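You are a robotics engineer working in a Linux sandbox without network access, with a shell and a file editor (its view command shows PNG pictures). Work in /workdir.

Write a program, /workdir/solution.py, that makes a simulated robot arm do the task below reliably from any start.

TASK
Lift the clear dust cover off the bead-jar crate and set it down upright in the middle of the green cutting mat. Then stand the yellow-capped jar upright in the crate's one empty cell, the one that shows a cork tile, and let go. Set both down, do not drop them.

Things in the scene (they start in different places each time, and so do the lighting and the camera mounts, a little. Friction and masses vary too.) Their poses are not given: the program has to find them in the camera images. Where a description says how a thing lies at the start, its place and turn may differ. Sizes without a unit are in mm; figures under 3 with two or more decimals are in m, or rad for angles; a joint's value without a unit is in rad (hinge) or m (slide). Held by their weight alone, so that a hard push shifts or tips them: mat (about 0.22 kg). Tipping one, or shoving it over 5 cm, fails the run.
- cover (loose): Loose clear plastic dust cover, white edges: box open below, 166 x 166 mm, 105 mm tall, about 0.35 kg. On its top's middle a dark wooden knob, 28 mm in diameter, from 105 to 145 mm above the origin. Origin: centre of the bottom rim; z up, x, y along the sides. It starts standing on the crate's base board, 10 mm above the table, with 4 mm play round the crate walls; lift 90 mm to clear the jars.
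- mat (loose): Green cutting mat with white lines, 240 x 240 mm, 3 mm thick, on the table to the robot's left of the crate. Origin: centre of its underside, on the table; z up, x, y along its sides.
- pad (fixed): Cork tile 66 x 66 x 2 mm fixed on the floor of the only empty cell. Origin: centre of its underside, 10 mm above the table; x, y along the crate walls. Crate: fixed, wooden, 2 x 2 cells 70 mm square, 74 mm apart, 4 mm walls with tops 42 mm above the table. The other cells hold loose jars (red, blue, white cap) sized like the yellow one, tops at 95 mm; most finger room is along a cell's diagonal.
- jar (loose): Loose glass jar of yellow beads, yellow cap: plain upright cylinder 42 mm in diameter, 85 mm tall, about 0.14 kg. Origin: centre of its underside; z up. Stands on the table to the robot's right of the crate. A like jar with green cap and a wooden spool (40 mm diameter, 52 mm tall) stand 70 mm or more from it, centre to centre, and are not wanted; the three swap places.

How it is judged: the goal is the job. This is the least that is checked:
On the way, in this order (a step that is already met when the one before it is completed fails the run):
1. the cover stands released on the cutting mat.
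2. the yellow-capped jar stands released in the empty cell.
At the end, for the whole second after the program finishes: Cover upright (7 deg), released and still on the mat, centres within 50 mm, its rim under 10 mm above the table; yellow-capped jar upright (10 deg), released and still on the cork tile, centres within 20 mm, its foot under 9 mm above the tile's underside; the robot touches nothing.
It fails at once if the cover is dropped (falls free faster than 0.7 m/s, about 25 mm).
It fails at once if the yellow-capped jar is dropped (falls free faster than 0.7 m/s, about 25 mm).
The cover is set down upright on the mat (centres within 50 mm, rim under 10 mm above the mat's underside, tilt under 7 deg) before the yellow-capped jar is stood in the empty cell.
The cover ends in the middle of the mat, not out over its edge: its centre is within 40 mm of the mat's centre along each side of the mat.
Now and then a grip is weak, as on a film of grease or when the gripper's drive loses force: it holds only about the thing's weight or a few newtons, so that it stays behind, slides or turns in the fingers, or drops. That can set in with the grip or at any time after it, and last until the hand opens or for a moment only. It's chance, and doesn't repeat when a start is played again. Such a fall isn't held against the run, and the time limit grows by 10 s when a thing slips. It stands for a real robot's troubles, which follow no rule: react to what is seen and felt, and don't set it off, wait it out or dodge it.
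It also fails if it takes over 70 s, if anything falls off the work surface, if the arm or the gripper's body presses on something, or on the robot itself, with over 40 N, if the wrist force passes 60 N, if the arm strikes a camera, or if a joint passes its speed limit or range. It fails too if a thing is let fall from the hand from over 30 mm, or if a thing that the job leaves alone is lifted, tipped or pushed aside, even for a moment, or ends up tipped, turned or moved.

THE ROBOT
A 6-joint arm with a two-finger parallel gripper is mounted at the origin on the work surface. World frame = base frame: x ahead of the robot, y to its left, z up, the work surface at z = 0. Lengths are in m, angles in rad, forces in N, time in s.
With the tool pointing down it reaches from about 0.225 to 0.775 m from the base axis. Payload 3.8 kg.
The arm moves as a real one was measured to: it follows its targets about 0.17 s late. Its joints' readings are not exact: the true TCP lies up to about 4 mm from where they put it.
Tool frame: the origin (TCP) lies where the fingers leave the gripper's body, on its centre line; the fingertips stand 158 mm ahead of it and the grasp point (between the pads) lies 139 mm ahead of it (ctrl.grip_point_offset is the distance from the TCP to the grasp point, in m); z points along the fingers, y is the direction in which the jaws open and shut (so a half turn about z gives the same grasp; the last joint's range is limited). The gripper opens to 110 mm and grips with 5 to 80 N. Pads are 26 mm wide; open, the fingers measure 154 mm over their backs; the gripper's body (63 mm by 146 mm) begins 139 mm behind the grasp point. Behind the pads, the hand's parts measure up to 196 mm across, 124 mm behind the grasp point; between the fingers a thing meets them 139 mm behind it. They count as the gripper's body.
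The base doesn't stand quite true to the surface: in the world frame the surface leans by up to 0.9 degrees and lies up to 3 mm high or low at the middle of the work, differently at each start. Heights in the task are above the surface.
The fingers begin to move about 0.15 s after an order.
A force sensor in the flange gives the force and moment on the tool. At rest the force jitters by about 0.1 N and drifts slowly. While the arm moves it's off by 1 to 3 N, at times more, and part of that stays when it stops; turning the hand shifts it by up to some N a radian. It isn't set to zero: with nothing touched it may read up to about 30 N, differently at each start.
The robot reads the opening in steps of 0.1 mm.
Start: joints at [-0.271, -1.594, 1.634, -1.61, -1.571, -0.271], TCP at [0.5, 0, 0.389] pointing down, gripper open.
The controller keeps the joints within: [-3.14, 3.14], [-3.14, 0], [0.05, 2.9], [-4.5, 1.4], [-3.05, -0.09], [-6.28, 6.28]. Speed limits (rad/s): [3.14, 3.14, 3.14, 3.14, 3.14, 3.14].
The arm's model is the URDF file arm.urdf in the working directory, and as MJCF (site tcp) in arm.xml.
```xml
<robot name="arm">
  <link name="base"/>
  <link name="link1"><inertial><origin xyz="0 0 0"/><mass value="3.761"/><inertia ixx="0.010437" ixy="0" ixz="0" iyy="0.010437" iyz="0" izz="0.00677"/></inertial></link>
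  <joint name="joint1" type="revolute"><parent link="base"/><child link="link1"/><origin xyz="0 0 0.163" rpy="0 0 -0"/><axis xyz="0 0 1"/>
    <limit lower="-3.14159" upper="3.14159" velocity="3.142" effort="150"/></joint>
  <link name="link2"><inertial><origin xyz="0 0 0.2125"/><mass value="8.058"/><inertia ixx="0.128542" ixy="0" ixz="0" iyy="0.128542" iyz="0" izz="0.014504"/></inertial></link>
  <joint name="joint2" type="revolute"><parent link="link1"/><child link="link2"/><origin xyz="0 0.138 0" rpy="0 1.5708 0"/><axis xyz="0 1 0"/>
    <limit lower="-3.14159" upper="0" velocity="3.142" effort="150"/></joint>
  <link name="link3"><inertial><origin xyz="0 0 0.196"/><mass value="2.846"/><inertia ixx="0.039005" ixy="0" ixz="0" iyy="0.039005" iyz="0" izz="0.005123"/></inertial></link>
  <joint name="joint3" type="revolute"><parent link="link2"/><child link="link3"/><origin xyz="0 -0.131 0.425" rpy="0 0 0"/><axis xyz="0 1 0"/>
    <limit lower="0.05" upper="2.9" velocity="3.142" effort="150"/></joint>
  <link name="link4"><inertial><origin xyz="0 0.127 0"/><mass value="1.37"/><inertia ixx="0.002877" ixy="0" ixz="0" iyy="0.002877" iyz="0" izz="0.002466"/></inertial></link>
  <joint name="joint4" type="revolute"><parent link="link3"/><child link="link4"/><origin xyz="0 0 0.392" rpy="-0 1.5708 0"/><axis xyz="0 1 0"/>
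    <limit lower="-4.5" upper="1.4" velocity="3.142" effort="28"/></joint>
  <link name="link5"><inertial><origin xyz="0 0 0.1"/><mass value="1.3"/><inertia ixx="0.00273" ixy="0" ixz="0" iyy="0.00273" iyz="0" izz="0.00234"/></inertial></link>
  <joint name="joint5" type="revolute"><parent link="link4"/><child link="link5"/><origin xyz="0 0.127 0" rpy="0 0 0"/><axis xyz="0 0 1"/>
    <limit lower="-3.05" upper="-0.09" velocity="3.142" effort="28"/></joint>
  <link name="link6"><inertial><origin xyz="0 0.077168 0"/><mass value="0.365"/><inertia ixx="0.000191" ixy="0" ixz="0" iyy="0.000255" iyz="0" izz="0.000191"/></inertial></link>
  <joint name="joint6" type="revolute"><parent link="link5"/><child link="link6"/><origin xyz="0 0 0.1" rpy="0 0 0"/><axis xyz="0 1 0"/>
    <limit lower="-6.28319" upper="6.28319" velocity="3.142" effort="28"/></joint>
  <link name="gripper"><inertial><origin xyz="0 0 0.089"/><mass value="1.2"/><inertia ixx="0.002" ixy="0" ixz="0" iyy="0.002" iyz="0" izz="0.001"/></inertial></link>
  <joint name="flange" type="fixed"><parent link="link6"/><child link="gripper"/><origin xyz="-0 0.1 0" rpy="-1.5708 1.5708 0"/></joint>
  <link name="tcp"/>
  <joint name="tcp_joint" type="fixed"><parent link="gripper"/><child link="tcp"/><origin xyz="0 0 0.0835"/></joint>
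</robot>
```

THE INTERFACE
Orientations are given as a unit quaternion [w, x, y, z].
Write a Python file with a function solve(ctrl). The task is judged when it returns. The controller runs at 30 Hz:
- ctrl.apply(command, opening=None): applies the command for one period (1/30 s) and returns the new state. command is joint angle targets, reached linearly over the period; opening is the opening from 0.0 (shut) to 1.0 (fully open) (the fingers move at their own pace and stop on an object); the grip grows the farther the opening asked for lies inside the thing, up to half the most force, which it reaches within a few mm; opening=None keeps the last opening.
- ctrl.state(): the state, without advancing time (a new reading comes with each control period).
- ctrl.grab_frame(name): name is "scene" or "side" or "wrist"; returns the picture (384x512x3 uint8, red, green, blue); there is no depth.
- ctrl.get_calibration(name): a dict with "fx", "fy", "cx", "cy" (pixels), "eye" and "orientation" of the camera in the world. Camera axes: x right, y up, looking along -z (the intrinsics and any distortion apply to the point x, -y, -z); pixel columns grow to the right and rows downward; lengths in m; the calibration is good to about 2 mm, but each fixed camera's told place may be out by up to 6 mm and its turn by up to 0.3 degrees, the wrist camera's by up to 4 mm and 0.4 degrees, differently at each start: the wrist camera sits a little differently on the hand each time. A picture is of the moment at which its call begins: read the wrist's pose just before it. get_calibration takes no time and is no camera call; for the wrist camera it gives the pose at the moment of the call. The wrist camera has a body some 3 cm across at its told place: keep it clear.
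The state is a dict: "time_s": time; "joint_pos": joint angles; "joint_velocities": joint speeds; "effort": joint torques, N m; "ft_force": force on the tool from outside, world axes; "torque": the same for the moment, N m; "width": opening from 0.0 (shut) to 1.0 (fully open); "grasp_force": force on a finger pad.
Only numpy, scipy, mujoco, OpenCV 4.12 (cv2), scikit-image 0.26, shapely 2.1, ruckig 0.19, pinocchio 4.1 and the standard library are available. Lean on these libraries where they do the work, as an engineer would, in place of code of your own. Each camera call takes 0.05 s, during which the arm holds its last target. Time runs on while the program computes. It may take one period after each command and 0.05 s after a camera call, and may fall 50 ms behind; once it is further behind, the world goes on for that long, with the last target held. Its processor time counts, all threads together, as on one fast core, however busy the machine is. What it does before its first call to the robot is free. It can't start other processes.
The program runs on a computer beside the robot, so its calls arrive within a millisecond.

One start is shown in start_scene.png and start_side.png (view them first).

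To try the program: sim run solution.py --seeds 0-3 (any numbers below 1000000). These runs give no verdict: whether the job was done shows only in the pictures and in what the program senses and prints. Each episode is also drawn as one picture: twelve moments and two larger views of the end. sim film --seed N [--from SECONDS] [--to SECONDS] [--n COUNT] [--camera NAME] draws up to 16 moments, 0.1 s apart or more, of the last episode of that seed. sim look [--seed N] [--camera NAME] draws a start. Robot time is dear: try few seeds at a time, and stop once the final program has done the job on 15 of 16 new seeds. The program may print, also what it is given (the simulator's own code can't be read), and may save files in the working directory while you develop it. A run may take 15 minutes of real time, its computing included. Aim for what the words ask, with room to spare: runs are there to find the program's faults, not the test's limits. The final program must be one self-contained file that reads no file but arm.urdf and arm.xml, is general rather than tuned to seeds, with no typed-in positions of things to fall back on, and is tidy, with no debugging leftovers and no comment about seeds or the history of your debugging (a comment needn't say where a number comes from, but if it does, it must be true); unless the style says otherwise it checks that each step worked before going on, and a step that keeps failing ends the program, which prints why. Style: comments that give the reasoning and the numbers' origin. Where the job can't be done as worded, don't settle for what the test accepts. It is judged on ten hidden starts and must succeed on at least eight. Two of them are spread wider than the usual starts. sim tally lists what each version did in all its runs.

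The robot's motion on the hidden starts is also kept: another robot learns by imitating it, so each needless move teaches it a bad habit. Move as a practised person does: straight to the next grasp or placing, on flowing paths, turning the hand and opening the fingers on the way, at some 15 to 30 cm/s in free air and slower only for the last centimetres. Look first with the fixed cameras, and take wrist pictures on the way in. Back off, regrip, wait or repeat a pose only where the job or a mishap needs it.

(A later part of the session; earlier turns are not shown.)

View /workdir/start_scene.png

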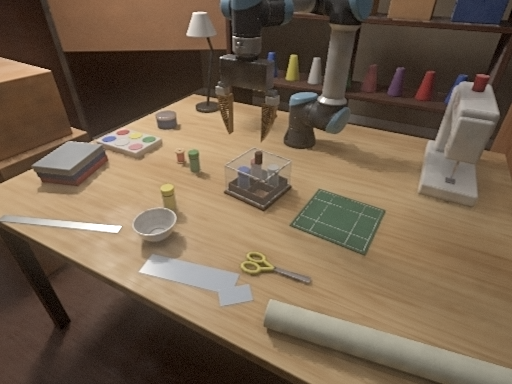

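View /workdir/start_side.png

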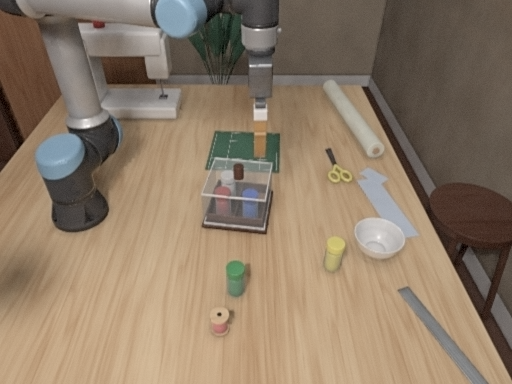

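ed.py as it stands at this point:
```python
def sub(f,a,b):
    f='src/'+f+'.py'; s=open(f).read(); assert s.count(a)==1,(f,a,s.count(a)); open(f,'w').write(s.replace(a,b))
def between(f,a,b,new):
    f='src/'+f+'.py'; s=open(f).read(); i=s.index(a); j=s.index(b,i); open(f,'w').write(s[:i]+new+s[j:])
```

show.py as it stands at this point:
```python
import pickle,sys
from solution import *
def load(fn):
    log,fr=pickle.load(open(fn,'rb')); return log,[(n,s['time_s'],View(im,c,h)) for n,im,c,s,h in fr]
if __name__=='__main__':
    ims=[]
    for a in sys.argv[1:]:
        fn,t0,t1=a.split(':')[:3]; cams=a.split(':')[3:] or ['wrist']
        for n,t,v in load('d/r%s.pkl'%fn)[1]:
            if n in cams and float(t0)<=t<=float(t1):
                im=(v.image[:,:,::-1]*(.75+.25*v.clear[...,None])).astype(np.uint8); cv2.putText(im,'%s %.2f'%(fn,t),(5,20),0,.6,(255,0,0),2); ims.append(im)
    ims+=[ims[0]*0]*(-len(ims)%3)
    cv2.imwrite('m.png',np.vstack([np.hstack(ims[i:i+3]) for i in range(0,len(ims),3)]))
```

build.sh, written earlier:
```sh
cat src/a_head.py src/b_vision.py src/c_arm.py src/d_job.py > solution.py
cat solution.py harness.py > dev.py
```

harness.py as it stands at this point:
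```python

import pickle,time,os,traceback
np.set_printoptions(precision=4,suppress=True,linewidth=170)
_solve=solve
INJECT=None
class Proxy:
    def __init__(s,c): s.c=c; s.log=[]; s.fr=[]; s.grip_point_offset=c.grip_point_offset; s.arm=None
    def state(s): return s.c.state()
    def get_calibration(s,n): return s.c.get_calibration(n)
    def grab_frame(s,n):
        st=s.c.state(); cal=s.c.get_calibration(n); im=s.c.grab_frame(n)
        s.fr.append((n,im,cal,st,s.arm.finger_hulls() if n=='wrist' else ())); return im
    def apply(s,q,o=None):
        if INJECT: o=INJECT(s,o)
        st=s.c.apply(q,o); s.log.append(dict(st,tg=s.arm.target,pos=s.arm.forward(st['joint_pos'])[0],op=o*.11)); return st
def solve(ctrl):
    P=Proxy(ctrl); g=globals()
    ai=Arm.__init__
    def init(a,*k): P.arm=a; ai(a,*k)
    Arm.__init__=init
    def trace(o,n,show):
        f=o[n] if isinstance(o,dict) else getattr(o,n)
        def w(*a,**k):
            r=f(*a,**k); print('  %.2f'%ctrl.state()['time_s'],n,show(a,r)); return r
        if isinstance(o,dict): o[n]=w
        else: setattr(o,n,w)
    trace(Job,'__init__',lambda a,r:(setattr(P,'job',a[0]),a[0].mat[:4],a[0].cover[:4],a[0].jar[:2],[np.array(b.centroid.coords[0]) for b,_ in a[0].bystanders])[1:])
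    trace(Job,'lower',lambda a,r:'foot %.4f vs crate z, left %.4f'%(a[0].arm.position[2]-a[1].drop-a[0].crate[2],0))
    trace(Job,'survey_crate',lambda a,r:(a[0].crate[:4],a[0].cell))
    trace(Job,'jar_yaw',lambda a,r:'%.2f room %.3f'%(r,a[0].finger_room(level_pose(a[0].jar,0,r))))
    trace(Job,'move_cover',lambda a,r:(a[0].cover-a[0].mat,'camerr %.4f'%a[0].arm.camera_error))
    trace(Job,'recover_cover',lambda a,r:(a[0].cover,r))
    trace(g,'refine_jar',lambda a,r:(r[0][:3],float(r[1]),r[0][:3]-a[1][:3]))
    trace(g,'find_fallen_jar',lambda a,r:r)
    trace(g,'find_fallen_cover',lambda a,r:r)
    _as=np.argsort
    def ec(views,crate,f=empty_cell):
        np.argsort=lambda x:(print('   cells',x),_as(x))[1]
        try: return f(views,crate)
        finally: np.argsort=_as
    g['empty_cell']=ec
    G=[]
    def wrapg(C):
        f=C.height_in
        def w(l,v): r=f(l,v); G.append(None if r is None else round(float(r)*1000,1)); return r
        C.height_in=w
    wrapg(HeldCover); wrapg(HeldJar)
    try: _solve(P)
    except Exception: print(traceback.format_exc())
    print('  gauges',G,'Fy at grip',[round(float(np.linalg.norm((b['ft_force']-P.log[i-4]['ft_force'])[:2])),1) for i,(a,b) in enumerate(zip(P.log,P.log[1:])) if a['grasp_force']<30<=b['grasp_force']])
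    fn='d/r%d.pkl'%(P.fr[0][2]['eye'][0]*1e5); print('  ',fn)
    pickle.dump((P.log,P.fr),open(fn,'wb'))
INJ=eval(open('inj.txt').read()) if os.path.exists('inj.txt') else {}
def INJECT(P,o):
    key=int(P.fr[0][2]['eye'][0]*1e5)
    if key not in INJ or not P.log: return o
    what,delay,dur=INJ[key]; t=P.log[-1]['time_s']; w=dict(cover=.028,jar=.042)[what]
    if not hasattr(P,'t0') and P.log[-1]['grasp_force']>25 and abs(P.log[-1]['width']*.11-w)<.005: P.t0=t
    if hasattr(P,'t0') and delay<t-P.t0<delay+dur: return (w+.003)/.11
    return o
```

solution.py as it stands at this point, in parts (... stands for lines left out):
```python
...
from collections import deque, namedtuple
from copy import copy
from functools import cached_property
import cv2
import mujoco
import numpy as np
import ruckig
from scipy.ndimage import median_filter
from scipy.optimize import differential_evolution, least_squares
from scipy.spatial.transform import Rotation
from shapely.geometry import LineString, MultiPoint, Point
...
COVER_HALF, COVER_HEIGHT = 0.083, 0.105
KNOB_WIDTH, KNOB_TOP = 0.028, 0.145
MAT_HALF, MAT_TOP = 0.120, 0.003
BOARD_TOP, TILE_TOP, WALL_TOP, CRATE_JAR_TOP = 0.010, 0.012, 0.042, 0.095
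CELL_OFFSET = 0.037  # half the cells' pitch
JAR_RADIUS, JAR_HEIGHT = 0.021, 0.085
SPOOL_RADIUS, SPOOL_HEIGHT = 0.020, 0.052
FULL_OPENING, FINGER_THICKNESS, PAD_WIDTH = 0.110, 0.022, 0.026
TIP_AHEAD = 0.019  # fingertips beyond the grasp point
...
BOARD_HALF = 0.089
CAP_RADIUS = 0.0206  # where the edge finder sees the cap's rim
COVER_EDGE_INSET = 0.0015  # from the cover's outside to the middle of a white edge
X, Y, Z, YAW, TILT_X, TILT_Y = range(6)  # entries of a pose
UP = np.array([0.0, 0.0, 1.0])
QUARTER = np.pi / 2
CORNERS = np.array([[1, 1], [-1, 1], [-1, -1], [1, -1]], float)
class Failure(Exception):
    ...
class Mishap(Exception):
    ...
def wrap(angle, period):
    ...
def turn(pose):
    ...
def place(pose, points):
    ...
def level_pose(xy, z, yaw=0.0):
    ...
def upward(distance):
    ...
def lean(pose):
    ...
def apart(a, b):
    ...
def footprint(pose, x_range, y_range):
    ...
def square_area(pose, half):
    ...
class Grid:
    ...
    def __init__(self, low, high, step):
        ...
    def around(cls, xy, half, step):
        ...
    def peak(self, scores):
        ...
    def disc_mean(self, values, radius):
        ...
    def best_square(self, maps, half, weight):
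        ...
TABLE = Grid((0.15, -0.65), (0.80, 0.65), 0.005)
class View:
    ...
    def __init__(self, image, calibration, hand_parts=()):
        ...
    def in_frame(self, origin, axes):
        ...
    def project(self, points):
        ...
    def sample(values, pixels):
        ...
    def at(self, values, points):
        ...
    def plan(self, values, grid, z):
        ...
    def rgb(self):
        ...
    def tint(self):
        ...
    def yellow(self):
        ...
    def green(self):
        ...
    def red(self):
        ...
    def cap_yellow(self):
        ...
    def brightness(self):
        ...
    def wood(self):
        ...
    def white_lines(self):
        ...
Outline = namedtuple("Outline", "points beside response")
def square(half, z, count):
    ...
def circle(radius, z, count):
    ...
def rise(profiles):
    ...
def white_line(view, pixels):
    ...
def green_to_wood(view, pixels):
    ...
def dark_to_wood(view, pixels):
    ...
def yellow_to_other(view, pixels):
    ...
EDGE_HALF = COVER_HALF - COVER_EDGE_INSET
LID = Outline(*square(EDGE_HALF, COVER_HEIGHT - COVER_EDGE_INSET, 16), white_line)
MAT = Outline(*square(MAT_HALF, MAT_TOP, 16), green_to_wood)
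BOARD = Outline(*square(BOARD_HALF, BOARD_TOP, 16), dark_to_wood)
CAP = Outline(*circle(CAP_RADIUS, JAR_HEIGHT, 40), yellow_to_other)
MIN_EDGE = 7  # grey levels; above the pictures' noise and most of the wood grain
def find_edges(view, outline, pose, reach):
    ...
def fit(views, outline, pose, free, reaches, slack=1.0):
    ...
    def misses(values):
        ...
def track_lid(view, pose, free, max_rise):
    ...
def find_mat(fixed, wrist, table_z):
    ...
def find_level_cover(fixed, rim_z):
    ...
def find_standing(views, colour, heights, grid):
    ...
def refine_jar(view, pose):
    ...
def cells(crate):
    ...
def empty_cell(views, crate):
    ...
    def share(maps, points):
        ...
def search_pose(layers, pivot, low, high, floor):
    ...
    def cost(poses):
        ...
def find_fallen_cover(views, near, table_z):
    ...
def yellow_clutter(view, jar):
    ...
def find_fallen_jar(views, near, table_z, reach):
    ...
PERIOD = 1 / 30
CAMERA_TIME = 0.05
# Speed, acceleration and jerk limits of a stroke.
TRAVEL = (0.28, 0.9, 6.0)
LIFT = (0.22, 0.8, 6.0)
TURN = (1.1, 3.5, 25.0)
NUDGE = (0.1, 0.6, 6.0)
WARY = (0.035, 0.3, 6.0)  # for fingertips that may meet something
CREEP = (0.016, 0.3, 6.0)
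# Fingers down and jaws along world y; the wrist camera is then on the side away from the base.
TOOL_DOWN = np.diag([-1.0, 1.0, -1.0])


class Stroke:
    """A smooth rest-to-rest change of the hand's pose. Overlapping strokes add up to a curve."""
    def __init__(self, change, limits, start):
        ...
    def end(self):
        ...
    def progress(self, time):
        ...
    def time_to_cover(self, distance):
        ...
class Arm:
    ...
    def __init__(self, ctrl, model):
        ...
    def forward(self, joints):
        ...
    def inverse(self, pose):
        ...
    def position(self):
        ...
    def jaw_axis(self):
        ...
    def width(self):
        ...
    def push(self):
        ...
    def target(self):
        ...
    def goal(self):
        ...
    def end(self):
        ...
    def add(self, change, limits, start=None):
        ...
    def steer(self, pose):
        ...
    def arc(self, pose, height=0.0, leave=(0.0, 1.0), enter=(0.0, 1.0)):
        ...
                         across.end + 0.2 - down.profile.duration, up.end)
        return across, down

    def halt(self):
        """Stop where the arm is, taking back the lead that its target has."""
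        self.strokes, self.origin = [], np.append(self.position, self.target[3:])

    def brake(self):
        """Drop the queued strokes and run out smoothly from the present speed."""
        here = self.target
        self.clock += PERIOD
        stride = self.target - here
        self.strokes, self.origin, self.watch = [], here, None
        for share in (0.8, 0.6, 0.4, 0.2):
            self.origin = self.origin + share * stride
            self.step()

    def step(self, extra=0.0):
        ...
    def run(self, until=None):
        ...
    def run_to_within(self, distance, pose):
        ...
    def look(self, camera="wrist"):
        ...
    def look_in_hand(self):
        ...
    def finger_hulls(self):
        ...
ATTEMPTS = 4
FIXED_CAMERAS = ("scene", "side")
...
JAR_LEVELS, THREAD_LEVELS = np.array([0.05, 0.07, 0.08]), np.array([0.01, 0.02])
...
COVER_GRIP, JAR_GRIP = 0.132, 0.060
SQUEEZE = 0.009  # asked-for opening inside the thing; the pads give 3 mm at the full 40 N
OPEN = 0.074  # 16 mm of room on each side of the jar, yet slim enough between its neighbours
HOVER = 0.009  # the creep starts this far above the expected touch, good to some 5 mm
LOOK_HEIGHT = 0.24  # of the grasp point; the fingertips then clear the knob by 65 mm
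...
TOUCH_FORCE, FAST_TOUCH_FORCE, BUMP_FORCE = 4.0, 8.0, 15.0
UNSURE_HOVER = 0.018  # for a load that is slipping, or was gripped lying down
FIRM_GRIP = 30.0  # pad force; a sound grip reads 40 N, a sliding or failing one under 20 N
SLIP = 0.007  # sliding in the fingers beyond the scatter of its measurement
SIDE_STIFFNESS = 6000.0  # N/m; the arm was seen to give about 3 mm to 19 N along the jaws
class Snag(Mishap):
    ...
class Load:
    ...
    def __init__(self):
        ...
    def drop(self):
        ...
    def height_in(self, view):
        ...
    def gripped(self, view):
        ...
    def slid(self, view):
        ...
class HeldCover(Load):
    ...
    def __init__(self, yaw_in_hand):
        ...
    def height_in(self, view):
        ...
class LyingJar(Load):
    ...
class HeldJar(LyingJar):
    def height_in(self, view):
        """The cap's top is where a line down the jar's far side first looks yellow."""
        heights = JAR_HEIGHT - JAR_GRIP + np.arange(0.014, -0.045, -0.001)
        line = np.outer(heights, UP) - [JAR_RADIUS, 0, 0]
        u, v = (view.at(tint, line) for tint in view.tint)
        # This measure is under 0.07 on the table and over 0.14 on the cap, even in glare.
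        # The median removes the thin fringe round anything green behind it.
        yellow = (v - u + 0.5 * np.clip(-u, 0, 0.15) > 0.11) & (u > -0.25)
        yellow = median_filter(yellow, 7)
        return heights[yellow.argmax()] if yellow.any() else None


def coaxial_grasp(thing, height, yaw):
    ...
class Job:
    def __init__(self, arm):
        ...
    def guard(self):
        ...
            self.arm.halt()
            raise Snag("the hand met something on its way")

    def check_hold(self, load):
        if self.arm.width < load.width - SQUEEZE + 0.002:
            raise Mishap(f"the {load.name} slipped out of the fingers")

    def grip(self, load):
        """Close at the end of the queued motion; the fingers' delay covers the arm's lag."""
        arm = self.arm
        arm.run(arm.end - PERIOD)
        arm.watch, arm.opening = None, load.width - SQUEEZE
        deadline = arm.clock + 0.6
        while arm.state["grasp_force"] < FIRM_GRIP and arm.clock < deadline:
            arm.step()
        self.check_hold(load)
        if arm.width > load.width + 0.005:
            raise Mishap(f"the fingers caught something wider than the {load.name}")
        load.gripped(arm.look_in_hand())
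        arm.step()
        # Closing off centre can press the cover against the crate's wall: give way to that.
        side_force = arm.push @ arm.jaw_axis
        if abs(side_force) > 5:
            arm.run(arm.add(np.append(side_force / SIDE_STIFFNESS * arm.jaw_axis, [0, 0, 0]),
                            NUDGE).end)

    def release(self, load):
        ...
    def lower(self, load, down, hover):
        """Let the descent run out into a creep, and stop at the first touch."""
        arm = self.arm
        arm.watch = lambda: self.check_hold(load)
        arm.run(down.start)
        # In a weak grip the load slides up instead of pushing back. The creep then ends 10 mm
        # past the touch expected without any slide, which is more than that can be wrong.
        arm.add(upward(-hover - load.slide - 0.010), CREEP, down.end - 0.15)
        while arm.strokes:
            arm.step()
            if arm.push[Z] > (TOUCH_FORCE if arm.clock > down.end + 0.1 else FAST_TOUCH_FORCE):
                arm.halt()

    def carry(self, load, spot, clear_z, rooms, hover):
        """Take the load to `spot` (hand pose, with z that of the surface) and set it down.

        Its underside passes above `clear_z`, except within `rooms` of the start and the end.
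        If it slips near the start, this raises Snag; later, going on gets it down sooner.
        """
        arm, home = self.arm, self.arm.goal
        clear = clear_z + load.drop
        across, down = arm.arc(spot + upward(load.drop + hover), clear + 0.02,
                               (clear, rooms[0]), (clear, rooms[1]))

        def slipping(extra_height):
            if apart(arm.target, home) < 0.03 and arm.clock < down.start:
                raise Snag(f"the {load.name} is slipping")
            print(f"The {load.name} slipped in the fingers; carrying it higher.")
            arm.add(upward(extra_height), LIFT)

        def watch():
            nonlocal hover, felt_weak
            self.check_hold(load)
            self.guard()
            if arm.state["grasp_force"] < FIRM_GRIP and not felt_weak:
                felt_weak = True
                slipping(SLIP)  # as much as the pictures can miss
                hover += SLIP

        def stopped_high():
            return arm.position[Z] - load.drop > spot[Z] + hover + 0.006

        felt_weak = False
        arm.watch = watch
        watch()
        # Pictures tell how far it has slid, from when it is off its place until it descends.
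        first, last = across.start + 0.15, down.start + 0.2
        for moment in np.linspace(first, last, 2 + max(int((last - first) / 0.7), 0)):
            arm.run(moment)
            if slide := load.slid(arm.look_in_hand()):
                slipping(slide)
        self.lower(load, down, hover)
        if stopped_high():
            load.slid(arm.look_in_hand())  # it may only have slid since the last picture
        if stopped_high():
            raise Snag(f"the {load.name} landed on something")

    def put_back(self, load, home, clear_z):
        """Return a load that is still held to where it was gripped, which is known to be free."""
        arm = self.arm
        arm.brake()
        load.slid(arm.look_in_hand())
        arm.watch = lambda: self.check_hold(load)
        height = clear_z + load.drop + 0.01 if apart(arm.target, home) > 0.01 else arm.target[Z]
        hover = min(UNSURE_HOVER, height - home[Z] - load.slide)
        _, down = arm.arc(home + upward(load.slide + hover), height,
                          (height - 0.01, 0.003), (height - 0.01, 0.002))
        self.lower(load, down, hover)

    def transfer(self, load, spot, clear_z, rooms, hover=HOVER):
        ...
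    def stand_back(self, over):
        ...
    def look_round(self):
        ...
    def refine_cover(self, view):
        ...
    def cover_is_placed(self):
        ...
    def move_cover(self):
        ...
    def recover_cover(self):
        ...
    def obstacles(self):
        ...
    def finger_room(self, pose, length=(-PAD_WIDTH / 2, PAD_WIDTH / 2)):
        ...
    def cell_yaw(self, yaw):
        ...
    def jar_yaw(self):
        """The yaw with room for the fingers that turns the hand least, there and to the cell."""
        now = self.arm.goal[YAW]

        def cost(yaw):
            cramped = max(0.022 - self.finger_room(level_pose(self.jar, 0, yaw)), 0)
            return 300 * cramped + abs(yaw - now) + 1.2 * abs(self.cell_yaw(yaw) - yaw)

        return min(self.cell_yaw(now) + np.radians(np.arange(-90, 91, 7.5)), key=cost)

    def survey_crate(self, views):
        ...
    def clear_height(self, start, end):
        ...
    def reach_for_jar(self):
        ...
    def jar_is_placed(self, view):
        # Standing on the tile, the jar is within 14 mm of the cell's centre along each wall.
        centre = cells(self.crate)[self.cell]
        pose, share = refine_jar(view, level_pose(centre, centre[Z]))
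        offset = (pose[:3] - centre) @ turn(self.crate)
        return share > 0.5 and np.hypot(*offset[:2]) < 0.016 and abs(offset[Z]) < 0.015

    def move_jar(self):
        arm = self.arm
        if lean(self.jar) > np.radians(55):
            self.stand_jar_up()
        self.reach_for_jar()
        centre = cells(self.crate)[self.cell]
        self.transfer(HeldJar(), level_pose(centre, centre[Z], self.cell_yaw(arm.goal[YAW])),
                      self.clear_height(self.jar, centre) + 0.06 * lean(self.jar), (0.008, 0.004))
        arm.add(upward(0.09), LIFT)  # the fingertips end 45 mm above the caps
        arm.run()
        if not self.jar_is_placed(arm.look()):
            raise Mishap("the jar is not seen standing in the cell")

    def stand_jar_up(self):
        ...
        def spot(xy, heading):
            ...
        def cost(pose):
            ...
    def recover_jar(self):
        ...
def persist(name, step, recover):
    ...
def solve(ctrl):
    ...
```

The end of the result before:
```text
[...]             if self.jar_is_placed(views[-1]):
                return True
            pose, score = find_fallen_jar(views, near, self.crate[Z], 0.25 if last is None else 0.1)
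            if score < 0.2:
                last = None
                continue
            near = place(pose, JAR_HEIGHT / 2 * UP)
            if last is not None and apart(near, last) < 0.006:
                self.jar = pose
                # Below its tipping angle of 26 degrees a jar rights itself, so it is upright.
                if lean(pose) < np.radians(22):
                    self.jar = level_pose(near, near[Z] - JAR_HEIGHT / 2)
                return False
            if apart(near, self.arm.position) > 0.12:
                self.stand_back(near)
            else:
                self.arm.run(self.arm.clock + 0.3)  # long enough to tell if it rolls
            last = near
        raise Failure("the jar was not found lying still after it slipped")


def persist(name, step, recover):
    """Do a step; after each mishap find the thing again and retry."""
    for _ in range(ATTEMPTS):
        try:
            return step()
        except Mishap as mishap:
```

```bash
cd /workdir; python - <<'E'
from ed import *
j='d_job'; a='c_arm'
sub(a,'''    def brake(self):
        """Drop the queued strokes and run out smoothly from the present speed."""
''','''    def stop_descent(self):
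        """Sink no further than where the arm is now; any travel goes on."""
        self.origin = self.origin + sum(s.change * s.progress(self.clock)
                                        for s in self.strokes if s.change[Z] < 0)
        self.strokes = [s for s in self.strokes if s.change[Z] >= 0]
        self.origin = self.origin + upward(max(self.position[Z] - self.target[Z], 0))

    def brake(self):
        """Drop the queued strokes: a descent ends at once, other motion runs out smoothly."""
        self.stop_descent()
''')
sub(a,'WARY = (0.035','WARY = (0.03')
sub(a,'  # for fingertips that may meet something','  # contact at this speed was seen to peak near 30 N')
sub(a,'CREEP = (0.016, 0.3, 6.0)','CREEP = (0.016, 0.3, 6.0)  # and at this one near 20 N')
sub(j,'''        arm.run(down.start)
        # In a weak''','''        arm.run(down.start)
        hover_z = arm.goal[Z]
        # In a weak''')
sub(j,'''        while arm.strokes:
            arm.step()
            if arm.push[Z] > (TOUCH_FORCE if arm.clock > down.end + 0.1 else FAST_TOUCH_FORCE):
                arm.halt()
''','''        lowest_z, slowed = arm.goal[Z], False
        while arm.strokes:
            arm.step()
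            if arm.push[Z] > (TOUCH_FORCE if arm.clock > down.end + 0.1 else FAST_TOUCH_FORCE):
                arm.halt()
            elif self.grip_is_weak() and arm.clock < down.end and not slowed:
                # The load may now hang up to 35 mm lower, so expect the touch from there on.
                slowed = True
                arm.stop_descent()
                down = arm.add(upward(min(hover_z + 0.035 - arm.goal[Z], 0)), NUDGE)
                arm.add(upward(lowest_z - arm.goal[Z]), WARY, max(down.end - 0.15, arm.clock))
''')
sub(j,'''    def grip(self, load):''','''    def grip_is_weak(self):
        return self.arm.state["grasp_force"] < FIRM_GRIP

    def grip(self, load):''')
sub(j,'while arm.state["grasp_force"] < FIRM_GRIP and','while self.grip_is_weak() and')
sub(j,'if arm.state["grasp_force"] < FIRM_GRIP and not felt','if self.grip_is_weak() and not felt')
between(j,'        # Pictures tell how far','        self.lower(load, down, hover)\n        if stopped','''        # Pictures tell how far it has slid: one as the travel starts, one as the descent gets
        # under way, and others between only once the grip has felt weak.
        looked = arm.clock
        for moment in (across.start + 0.15, down.start + 0.2):
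            while looked < moment:
                arm.step()
                if arm.clock >= moment or (felt_weak and arm.clock > looked + 0.3):
                    if slide := load.slid(arm.look_in_hand()):
                        slipping(slide)
                    looked = arm.clock
''')
sub(j,'return heights[yellow.argmax()] if yellow.any() else None','return heights[yellow.argmax()] if yellow.any() and not yellow[0] else None')
sub(j,'''        now = self.arm.goal[YAW]
''','''        now, gripped_at = self.arm.goal[YAW], place(self.jar, JAR_GRIP * UP)
''')
sub(j,'self.finger_room(level_pose(self.jar, 0, yaw))','self.finger_room(level_pose(gripped_at, 0, yaw))')
sub(j,'if lean(self.jar) > np.radians(55):','if lean(self.jar) > np.radians(45):')
sub(j,'''        # Standing on the tile, the jar is within 14 mm of the cell's centre along each wall.
''','''        """Is its cap where that of a jar upright near the middle of the tile would be?"""
''')
s=open('harness.py').read()
s=s[:s.index("    what,delay,dur")]+'''    what,dist,dz=INJ[key]; t=P.log[-1]['time_s']; w=dict(cover=.028,jar=.042)[what]; a=P.arm
    if not hasattr(P,'t0') and P.log[-1]['grasp_force']>25 and abs(P.log[-1]['width']*.11-w)<.005:
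        dest=P.job.mat if what=='cover' else cells(P.job.crate)[P.job.cell]
        if apart(a.target,dest)<dist and a.target[2]<dz: P.t0=t; print('  inject',t)
    if hasattr(P,'t0') and t-P.t0<.18: return (w+.003)/.11
    return o
'''
open('harness.py','w').write(s)
E
sh build.sh; echo "{131091:('jar',.035,1),129614:('cover',.05,.23),130390:('jar',.07,1),126871:('jar',.02,.15),130650:('cover',.29,1),126145:('jar',.3,1)}" > inj.txt; sim run dev.py --seeds 100-104,106 | grep -v -e cells -e __init__ -e jar_yaw -e survey
```

```text
seed 100: ran (15.91 s, 0.97 s of it while the program computed)
  peaks (forces smoothed over 0.04 s; joint_speed as a share of its limit): {'wrist_N': 15.22, 'joint_speed': 0.29}
  printed:
      4.57 lower foot 0.0030 vs crate z, left 0.0000
      4.82 move_cover (array([ 0.0006, -0.0008,  0.0022, -0.0027,  0.    ,  0.    ]), 'camerr -0.0005')
      7.87 refine_jar (array([ 0.5043, -0.3793,  0.0033]), 0.875, array([ 0.0043, -0.001 ,  0.0026]))
      inject 10.7667
    The jar slipped in the fingers; carrying it higher.
    While moving the jar: the jar slipped out of the fingers.
      12.97 refine_jar (array([ 0.4539, -0.0268,  0.013 ]), 0.15, array([-0.0491, -0.0434,  0.0006]))
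      13.10 find_fallen_jar (array([ 0.7708,  0.1536,  0.019 ,  0.    ,  0.2853, -0.4338]), np.float64(0.1658749253284384))
      13.25 refine_jar (array([ 0.4537, -0.0269,  0.0131]), 0.15, array([-0.0493, -0.0435,  0.0007]))
      13.41 find_fallen_jar (array([ 0.7709,  0.1522,  0.0188,  0.    ,  0.263 , -0.433 ]), np.float64(0.1672114565099155))
      13.56 refine_jar (array([ 0.4549, -0.0272,  0.0134]), 0.15, array([-0.0481, -0.0438,  0.001 ]))
      13.72 find_fallen_jar (array([ 0.7702,  0.1522,  0.0193,  0.    ,  0.2685, -0.4289]), np.float64(0.16823187303782827))
      13.88 refine_jar (array([ 0.454 , -0.0269,  0.0132]), 0.175, array([-0.049 , -0.0435,  0.0007]))
      14.03 find_fallen_jar (array([ 0.7709,  0.1518,  0.0185,  0.    ,  0.2571, -0.4345]), np.float64(0.16746812644590703))
      14.18 refine_jar (array([ 0.4536, -0.0268,  0.0131]), 0.15, array([-0.0494, -0.0434,  0.0007]))
      14.32 find_fallen_jar (array([ 0.7712,  0.1516,  0.0188,  0.    ,  0.2619, -0.4416]), np.float64(0.16765054535261203))
      14.47 refine_jar (array([ 0.4547, -0.0271,  0.0135]), 0.15, array([-0.0483, -0.0437,  0.0011]))
      14.61 find_fallen_jar (array([ 0.7704,  0.1519,  0.0185,  0.    ,  0.2573, -0.4261]), np.float64(0.16695112921006405))
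    Stopped: the jar was not found lying still after it slipped.
      gauges [-132.9, -133.0, -133.1, 32.0, 29.0, 29.0] Fy at grip [0.8, 1.0]
       d/r131091.pkl
seed 101: ran (17.32 s, 0.42 s of it while the program computed)
  peaks (forces smoothed over 0.04 s; joint_speed as a share of its limit): {'wrist_N': 18.07, 'joint_speed': 0.3}
  printed:
      inject 3.0833
    While moving the cover: the cover slipped out of the fingers.
      5.42 find_fallen_cover [ 0.5435  0.2275  0.0007  0.014  -0.0114 -0.0042]
      5.42 recover_cover (array([0.5417, 0.2282, 0.0014, 0.0198, 0.    , 0.    ]), False)
      8.82 lower foot 0.0008 vs crate z, left 0.0000
      9.07 move_cover (array([ 0.0012, -0.0014,  0.0018, -0.0002,  0.    ,  0.    ]), 'camerr -0.0015')
      11.35 refine_jar (array([ 0.6027, -0.2518,  0.0043]), 1.0, array([ 0.0011, -0.0007,  0.0027]))
      14.93 lower foot 0.0117 vs crate z, left 0.0000
      16.02 refine_jar (array([ 0.5184, -0.094 ,  0.0156]), 1.0, array([-0.0004,  0.0008,  0.0022]))
    Done: the cover is on the mat and the jar stands in the cell.
      gauges [-132.0, -132.0, -132.0, -130.7, -130.7, -130.9, 24.0, 25.0, None] Fy at grip [0.6, 1.5, 1.2]
       d/r129614.pkl
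seed 102: ran (25.82 s, 0.28 s of it while the program computed)
  peaks (forces smoothed over 0.04 s; joint_speed as a share of its limit): {'wrist_N': 23.03, 'joint_speed': 0.37}
  printed:
      4.47 lower foot 0.0060 vs crate z, left 0.0000
      4.72 move_cover (array([ 0.0015, -0.0001,  0.0068,  0.0008,  0.    ,  0.    ]), 'camerr -0.0002')
      7.97 refine_jar (array([ 0.5222, -0.318 , -0.006 ]), 1.0, array([ 0.0042,  0.0051, -0.0008]))
      inject 10.4417
    The jar slipped in the fingers; carrying it higher.
    The jar slipped in the fingers; carrying it higher.
      10.88 lower foot 0.0446 vs crate z, left 0.0000
    Putting the jar back: the jar landed on something.
      14.24 lower foot 0.0036 vs crate z, left 0.0000
    While moving the jar: the jar slipped out of the fingers.
      17.89 refine_jar (array([ 0.5022, -0.0085,  0.0065]), 0.0, array([-0.05, -0.05,  0.  ]))
      17.99 find_fallen_jar (array([ 0.5057, -0.3392, -0.0072,  0.    , -0.0015, -0.0159]), np.float64(0.4724183529615402))
      18.44 refine_jar (array([ 0.5022, -0.0085,  0.0065]), 0.0, array([-0.05, -0.05,  0.  ]))
      18.53 find_fallen_jar (array([ 0.5049, -0.3401, -0.0072,  0.    ,  0.0138,  0.0032]), np.float64(0.47124620775381726))
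      19.08 refine_jar (array([ 0.5073, -0.3404, -0.0071]), 1.0, array([0.0023, 0.0003, 0.0001]))
      23.43 lower foot 0.0137 vs crate z, left 0.0000
      24.52 refine_jar (array([0.5542, 0.0425, 0.0136]), 0.975, array([0.0019, 0.001 , 0.0071]))
    Done: the cover is on the mat and the jar stands in the cell.
      gauges [-130.8, -131.0, -131.2, 24.0, 24.0, 20.0, -3.0, 11.0, 11.0, 24.0, 23.0, 23.0] Fy at grip [1.1, 1.9, 2.2, 2.3]
       d/r130390.pkl
seed 103: stopped at 26.95 s: the force at the wrist passed 60 N (26.95 s, 0.53 s of it while the program computed)
  peaks (forces smoothed over 0.04 s; joint_speed as a share of its limit): {'wrist_N': 62.49, 'joint_speed': 0.4}
  printed:
      4.67 lower foot 0.0033 vs crate z, left 0.0000
      4.92 move_cover (array([ 0.0009, -0.0026,  0.0023, -0.0017,  0.    ,  0.    ]), 'camerr -0.0029')
      8.00 refine_jar (array([ 0.3905, -0.2538,  0.0012]), 0.95, array([0.0044, 0.0079, 0.0022]))
      inject 11.15
    While moving the jar: the jar slipped out of the fingers.
      13.47 refine_jar (array([ 0.4755,  0.1576, -0.0133]), 0.75, array([ 0.0309,  0.0407, -0.0232]))
      13.59 find_fallen_jar (array([ 0.4488,  0.1438,  0.0486,  0.    , -0.3855,  0.9144]), np.float64(0.28481261307994526))
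      14.07 refine_jar (array([ 0.4754,  0.1574, -0.0128]), 0.75, array([ 0.0307,  0.0405, -0.0226]))
      14.20 find_fallen_jar (array([ 0.4499,  0.1446,  0.0486,  0.    , -0.3738,  0.9075]), np.float64(0.2850323153543286))
    While moving the jar: the hand met something on its way.
      18.38 refine_jar (array([0.476 , 0.1556, 0.0023]), 0.95, array([ 0.0313,  0.0388, -0.0076]))
      18.48 find_fallen_jar (array([ 0.4449,  0.1472,  0.0285,  0.    , -0.2241,  0.7392]), np.float64(0.2965656438221534))
      18.93 refine_jar (array([0.476 , 0.1557, 0.0022]), 0.975, array([ 0.0314,  0.0388, -0.0077]))
      19.03 find_fallen_jar (array([ 0.4469,  0.1456,  0.0286,  0.    , -0.2486,  0.7095]), np.float64(0.2978297060665985))
    Putting the jar back: the hand met something on its way.
      24.00 lower foot 0.0179 vs crate z, left 0.0000
      26.88 lower foot 0.0512 vs crate z, left 0.0000
    Putting the jar back: the jar landed on something.
seed 104: ran (14.82 s, 1.63 s of it while the program computed)
  peaks (forces smoothed over 0.04 s; joint_speed as a share of its limit): {'wrist_N': 5.72, 'joint_speed': 0.36}
  printed:
      inject 2.3417
    The cover slipped in the fingers; carrying it higher.
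    The cover slipped in the fingers; carrying it higher.
    While moving the cover: the cover slipped out of the fingers.
      4.75 find_fallen_cover [ 0.5245  0.1131  0.0375 -0.1134  0.2411 -0.2385]
      4.75 recover_cover (array([ 0.5245,  0.1131,  0.0375, -0.1134,  0.2411, -0.2385]), np.False_)
    While moving the cover: the wrist camera does not see the cover where it should be.
      7.39 find_fallen_cover [ 0.4763 -0.0436  0.0623  0.0122 -0.6217  0.069 ]
      7.39 recover_cover (array([ 0.4763, -0.0436,  0.0623,  0.0122, -0.6217,  0.069 ]), np.False_)
    While moving the cover: the wrist camera does not see the cover where it should be.
      10.46 find_fallen_cover [ 0.4864 -0.0554  0.071  -0.0985 -0.6295  0.0425]
      10.46 recover_cover (array([ 0.4864, -0.0554,  0.071 , -0.0985, -0.6295,  0.0425]), np.False_)
    While moving the cover: the wrist camera does not see the cover where it should be.
      13.52 find_fallen_cover [ 0.4995 -0.0577  0.0646 -0.0643 -0.6134 -0.0862]
      13.52 recover_cover (array([ 0.4995, -0.0577,  0.0646, -0.0643, -0.6134, -0.0862]), np.False_)
    Stopped: moving the cover went wrong 4 times.
      gauges [-132.9, -133.1, -167.5] Fy at grip [0.6]
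       d/r130650.pkl
seed 106: ran (20.53 s, 0.45 s of it while the program computed)
  peaks (forces smoothed over 0.04 s; joint_speed as a share of its limit): {'wrist_N': 19.25, 'joint_speed': 0.26}
  printed:
      4.44 lower foot 0.0059 vs crate z, left 0.0000
      4.69 move_cover (array([ 0.0004, -0.0001,  0.0061,  0.0012,  0.    ,  0.    ]), 'camerr -0.0002')
      8.04 refine_jar (array([ 0.4988, -0.4438, -0.0027]), 1.0, array([ 0.001 , -0.0004, -0.0047]))
      inject 10.3083
    The jar slipped in the fingers; carrying it higher.
    While moving the jar: the jar slipped out of the fingers.
      12.57 refine_jar (array([ 0.4649, -0.0233,  0.014 ]), 0.0, array([-0.05, -0.05,  0.  ]))
      12.78 find_fallen_jar (array([ 0.4993, -0.2466,  0.0048,  0.    , -0.2139,  0.1979]), np.float64(0.37776145587364834))
      13.27 refine_jar (array([ 0.4649, -0.0233,  0.014 ]), 0.0, array([-0.05, -0.05,  0.  ]))
      13.42 find_fallen_jar (array([ 0.4983, -0.2457,  0.0044,  0.    , -0.188 ,  0.2141]), np.float64(0.37642781296681305))
      14.00 refine_jar (array([ 0.5087, -0.2344, -0.0005]), 1.0, array([ 0.0013,  0.0034, -0.0032]))
      18.15 lower foot 0.0138 vs crate z, left 0.0000
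      19.23 refine_jar (array([0.5156, 0.0269, 0.016 ]), 1.0, array([0.0007, 0.0002, 0.002 ]))
    Done: the cover is on the mat and the jar stands in the cell.
      gauges [-131.7, -131.7, -131.9, 22.0, 22.0, 22.0, 21.0, 23.0, 21.0] Fy at grip [0.6, 0.9, 2.4]
       d/r126145.pkl
seed 100 drawn, picture: /workdir/pics/film_40_100.png
seed 101 drawn, picture: /workdir/pics/film_40_101.png
seed 102 drawn, picture: /workdir/pics/film_40_102.png
seed 103 drawn, picture: /workdir/pics/film_40_103.png
seed 104 drawn, picture: /workdir/pics/film_40_104.png
seed 106 drawn, picture: /workdir/pics/film_40_106.png
6 run
```

```bash
cd /workdir; python show.py 131091:12.7:13:scene:side:wrist 126871:13.2:13.5:scene:side:wrist 126871:18.1:18.4:scene:side:wrist 130650:4.1:4.6:scene:side:wrist;  sim film --seed 103 --from 14 --to 27 --n 16 --camera side
```

View /workdir/m.png

View /workdir/pics/film_40_104.png

```text
picture: /workdir/pics/part_1_103.png
```

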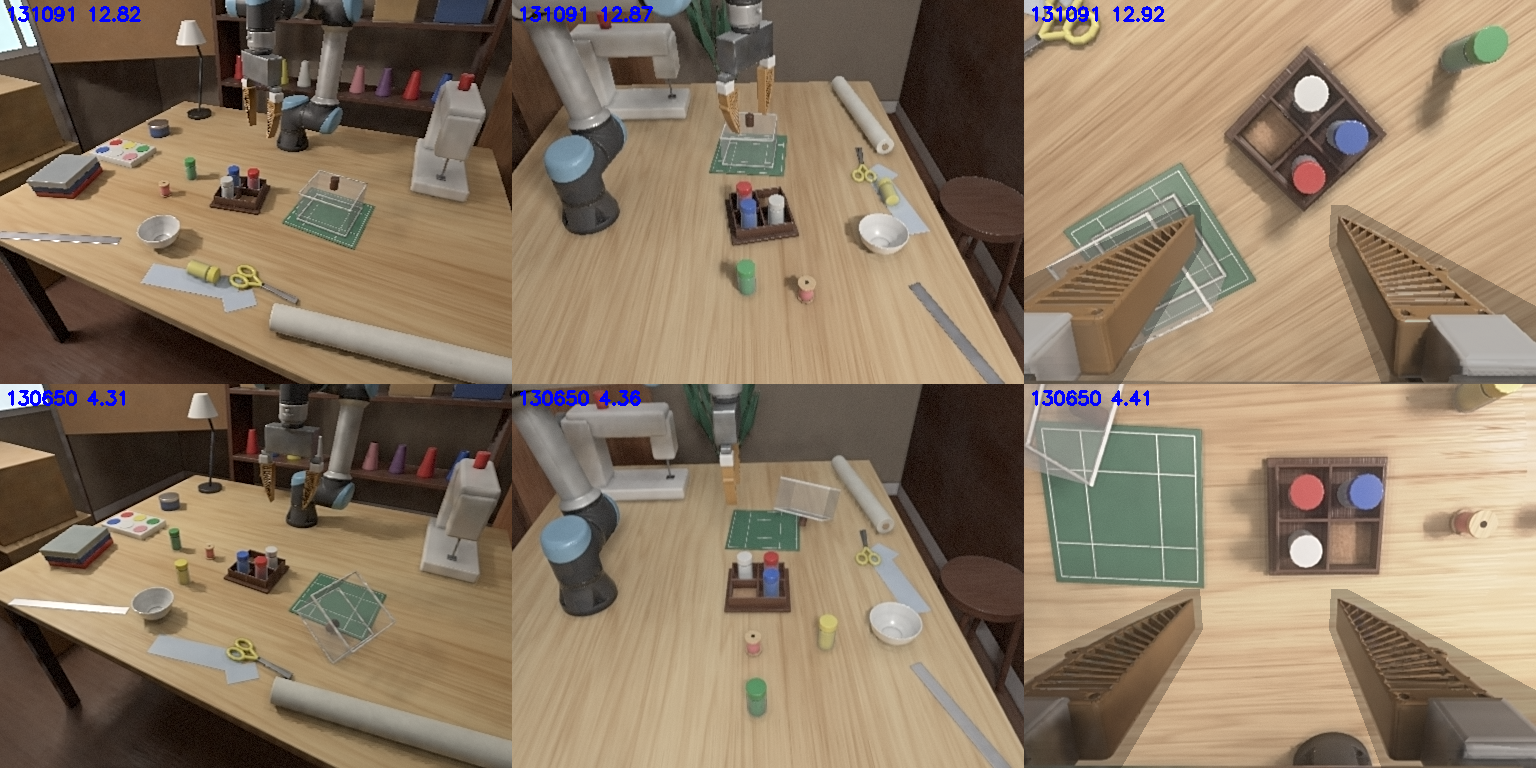

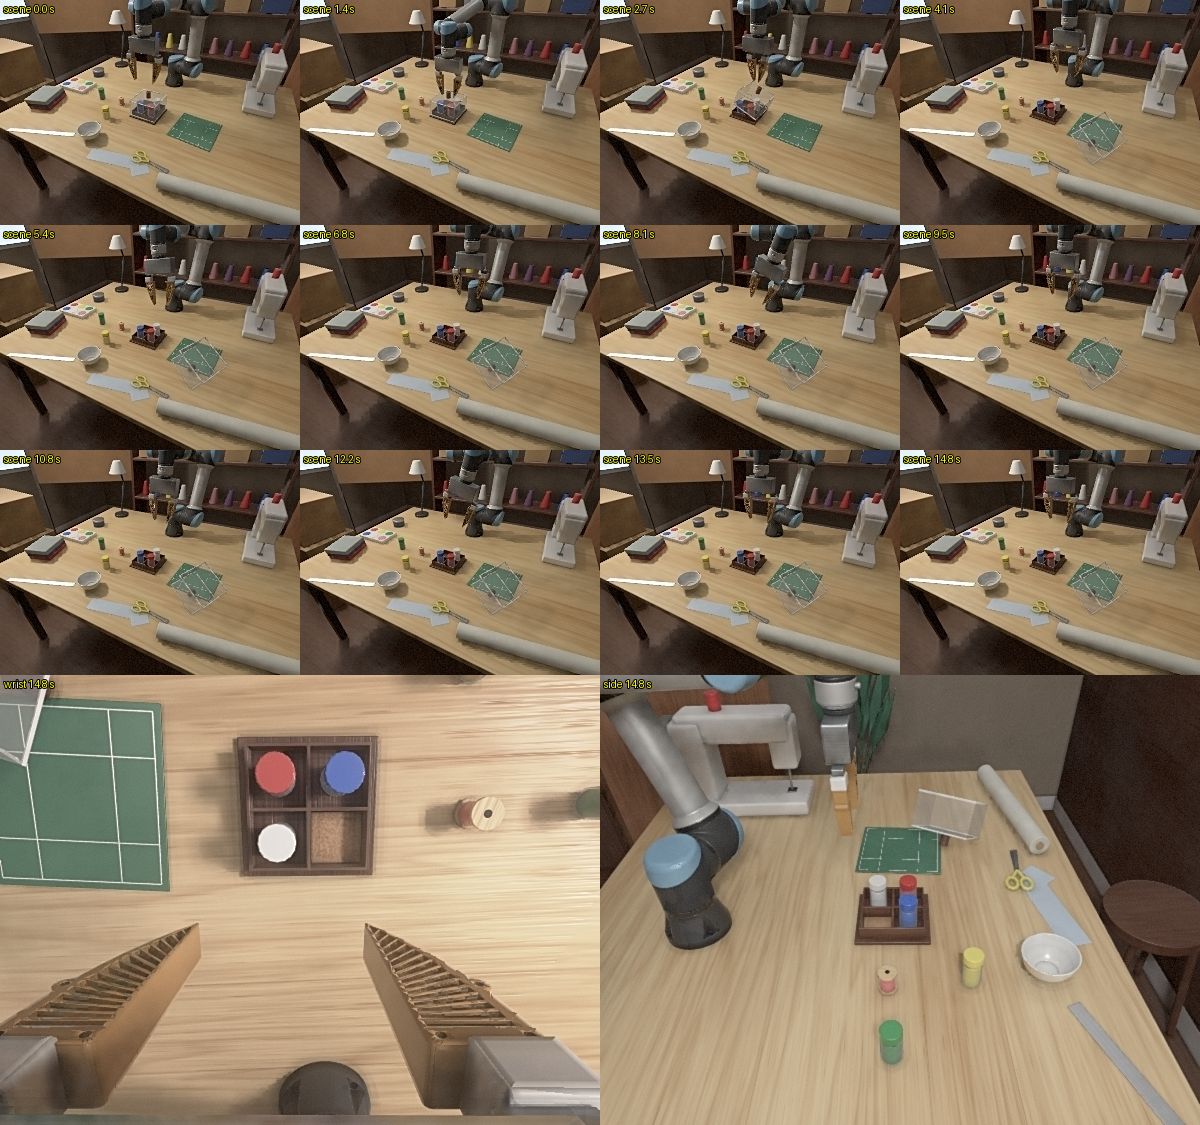

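View /workdir/pics/part_1_103.png

```bash
cd /workdir; sim film --seed 103 --from 11 --to 26 --n 16 --camera wrist
```

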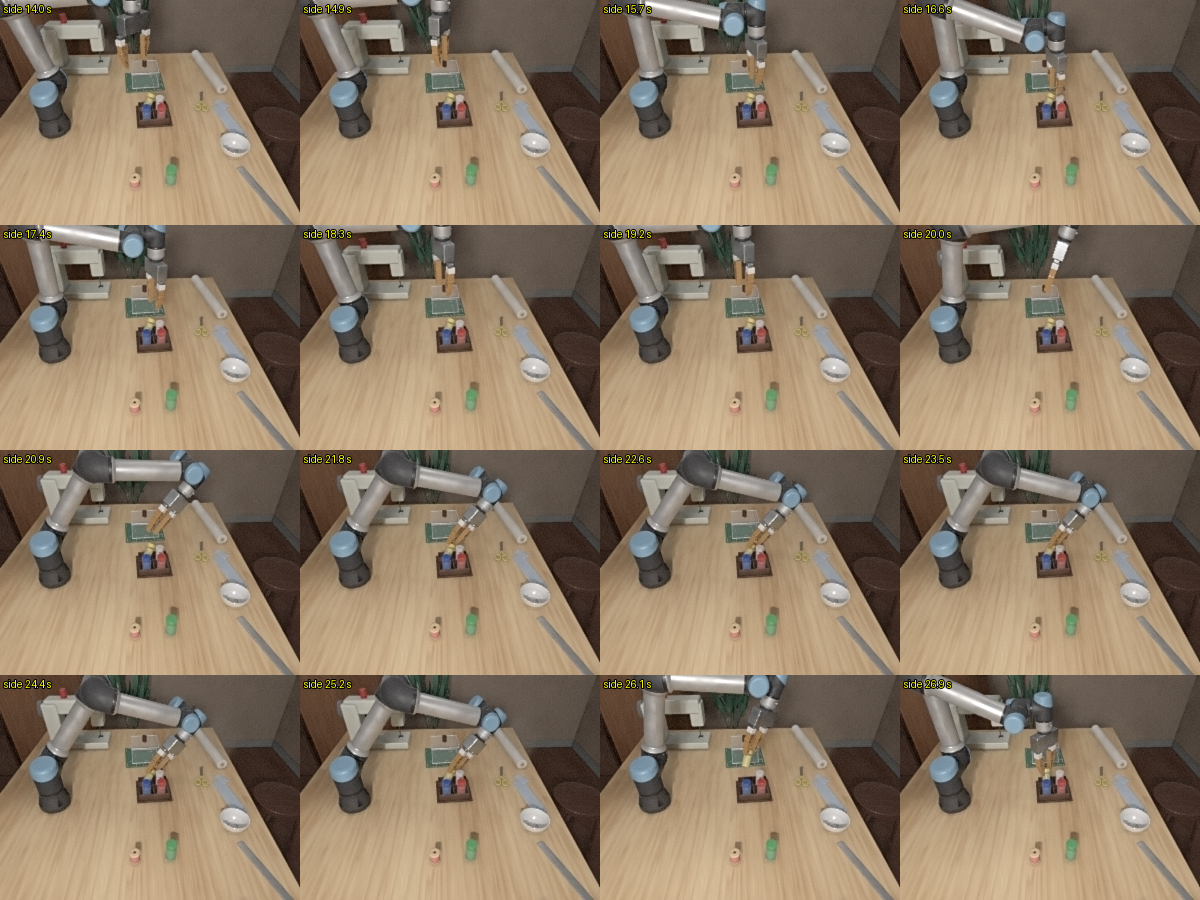

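```text
picture: /workdir/pics/part_2_103.png
```

View /workdir/pics/part_2_103.png

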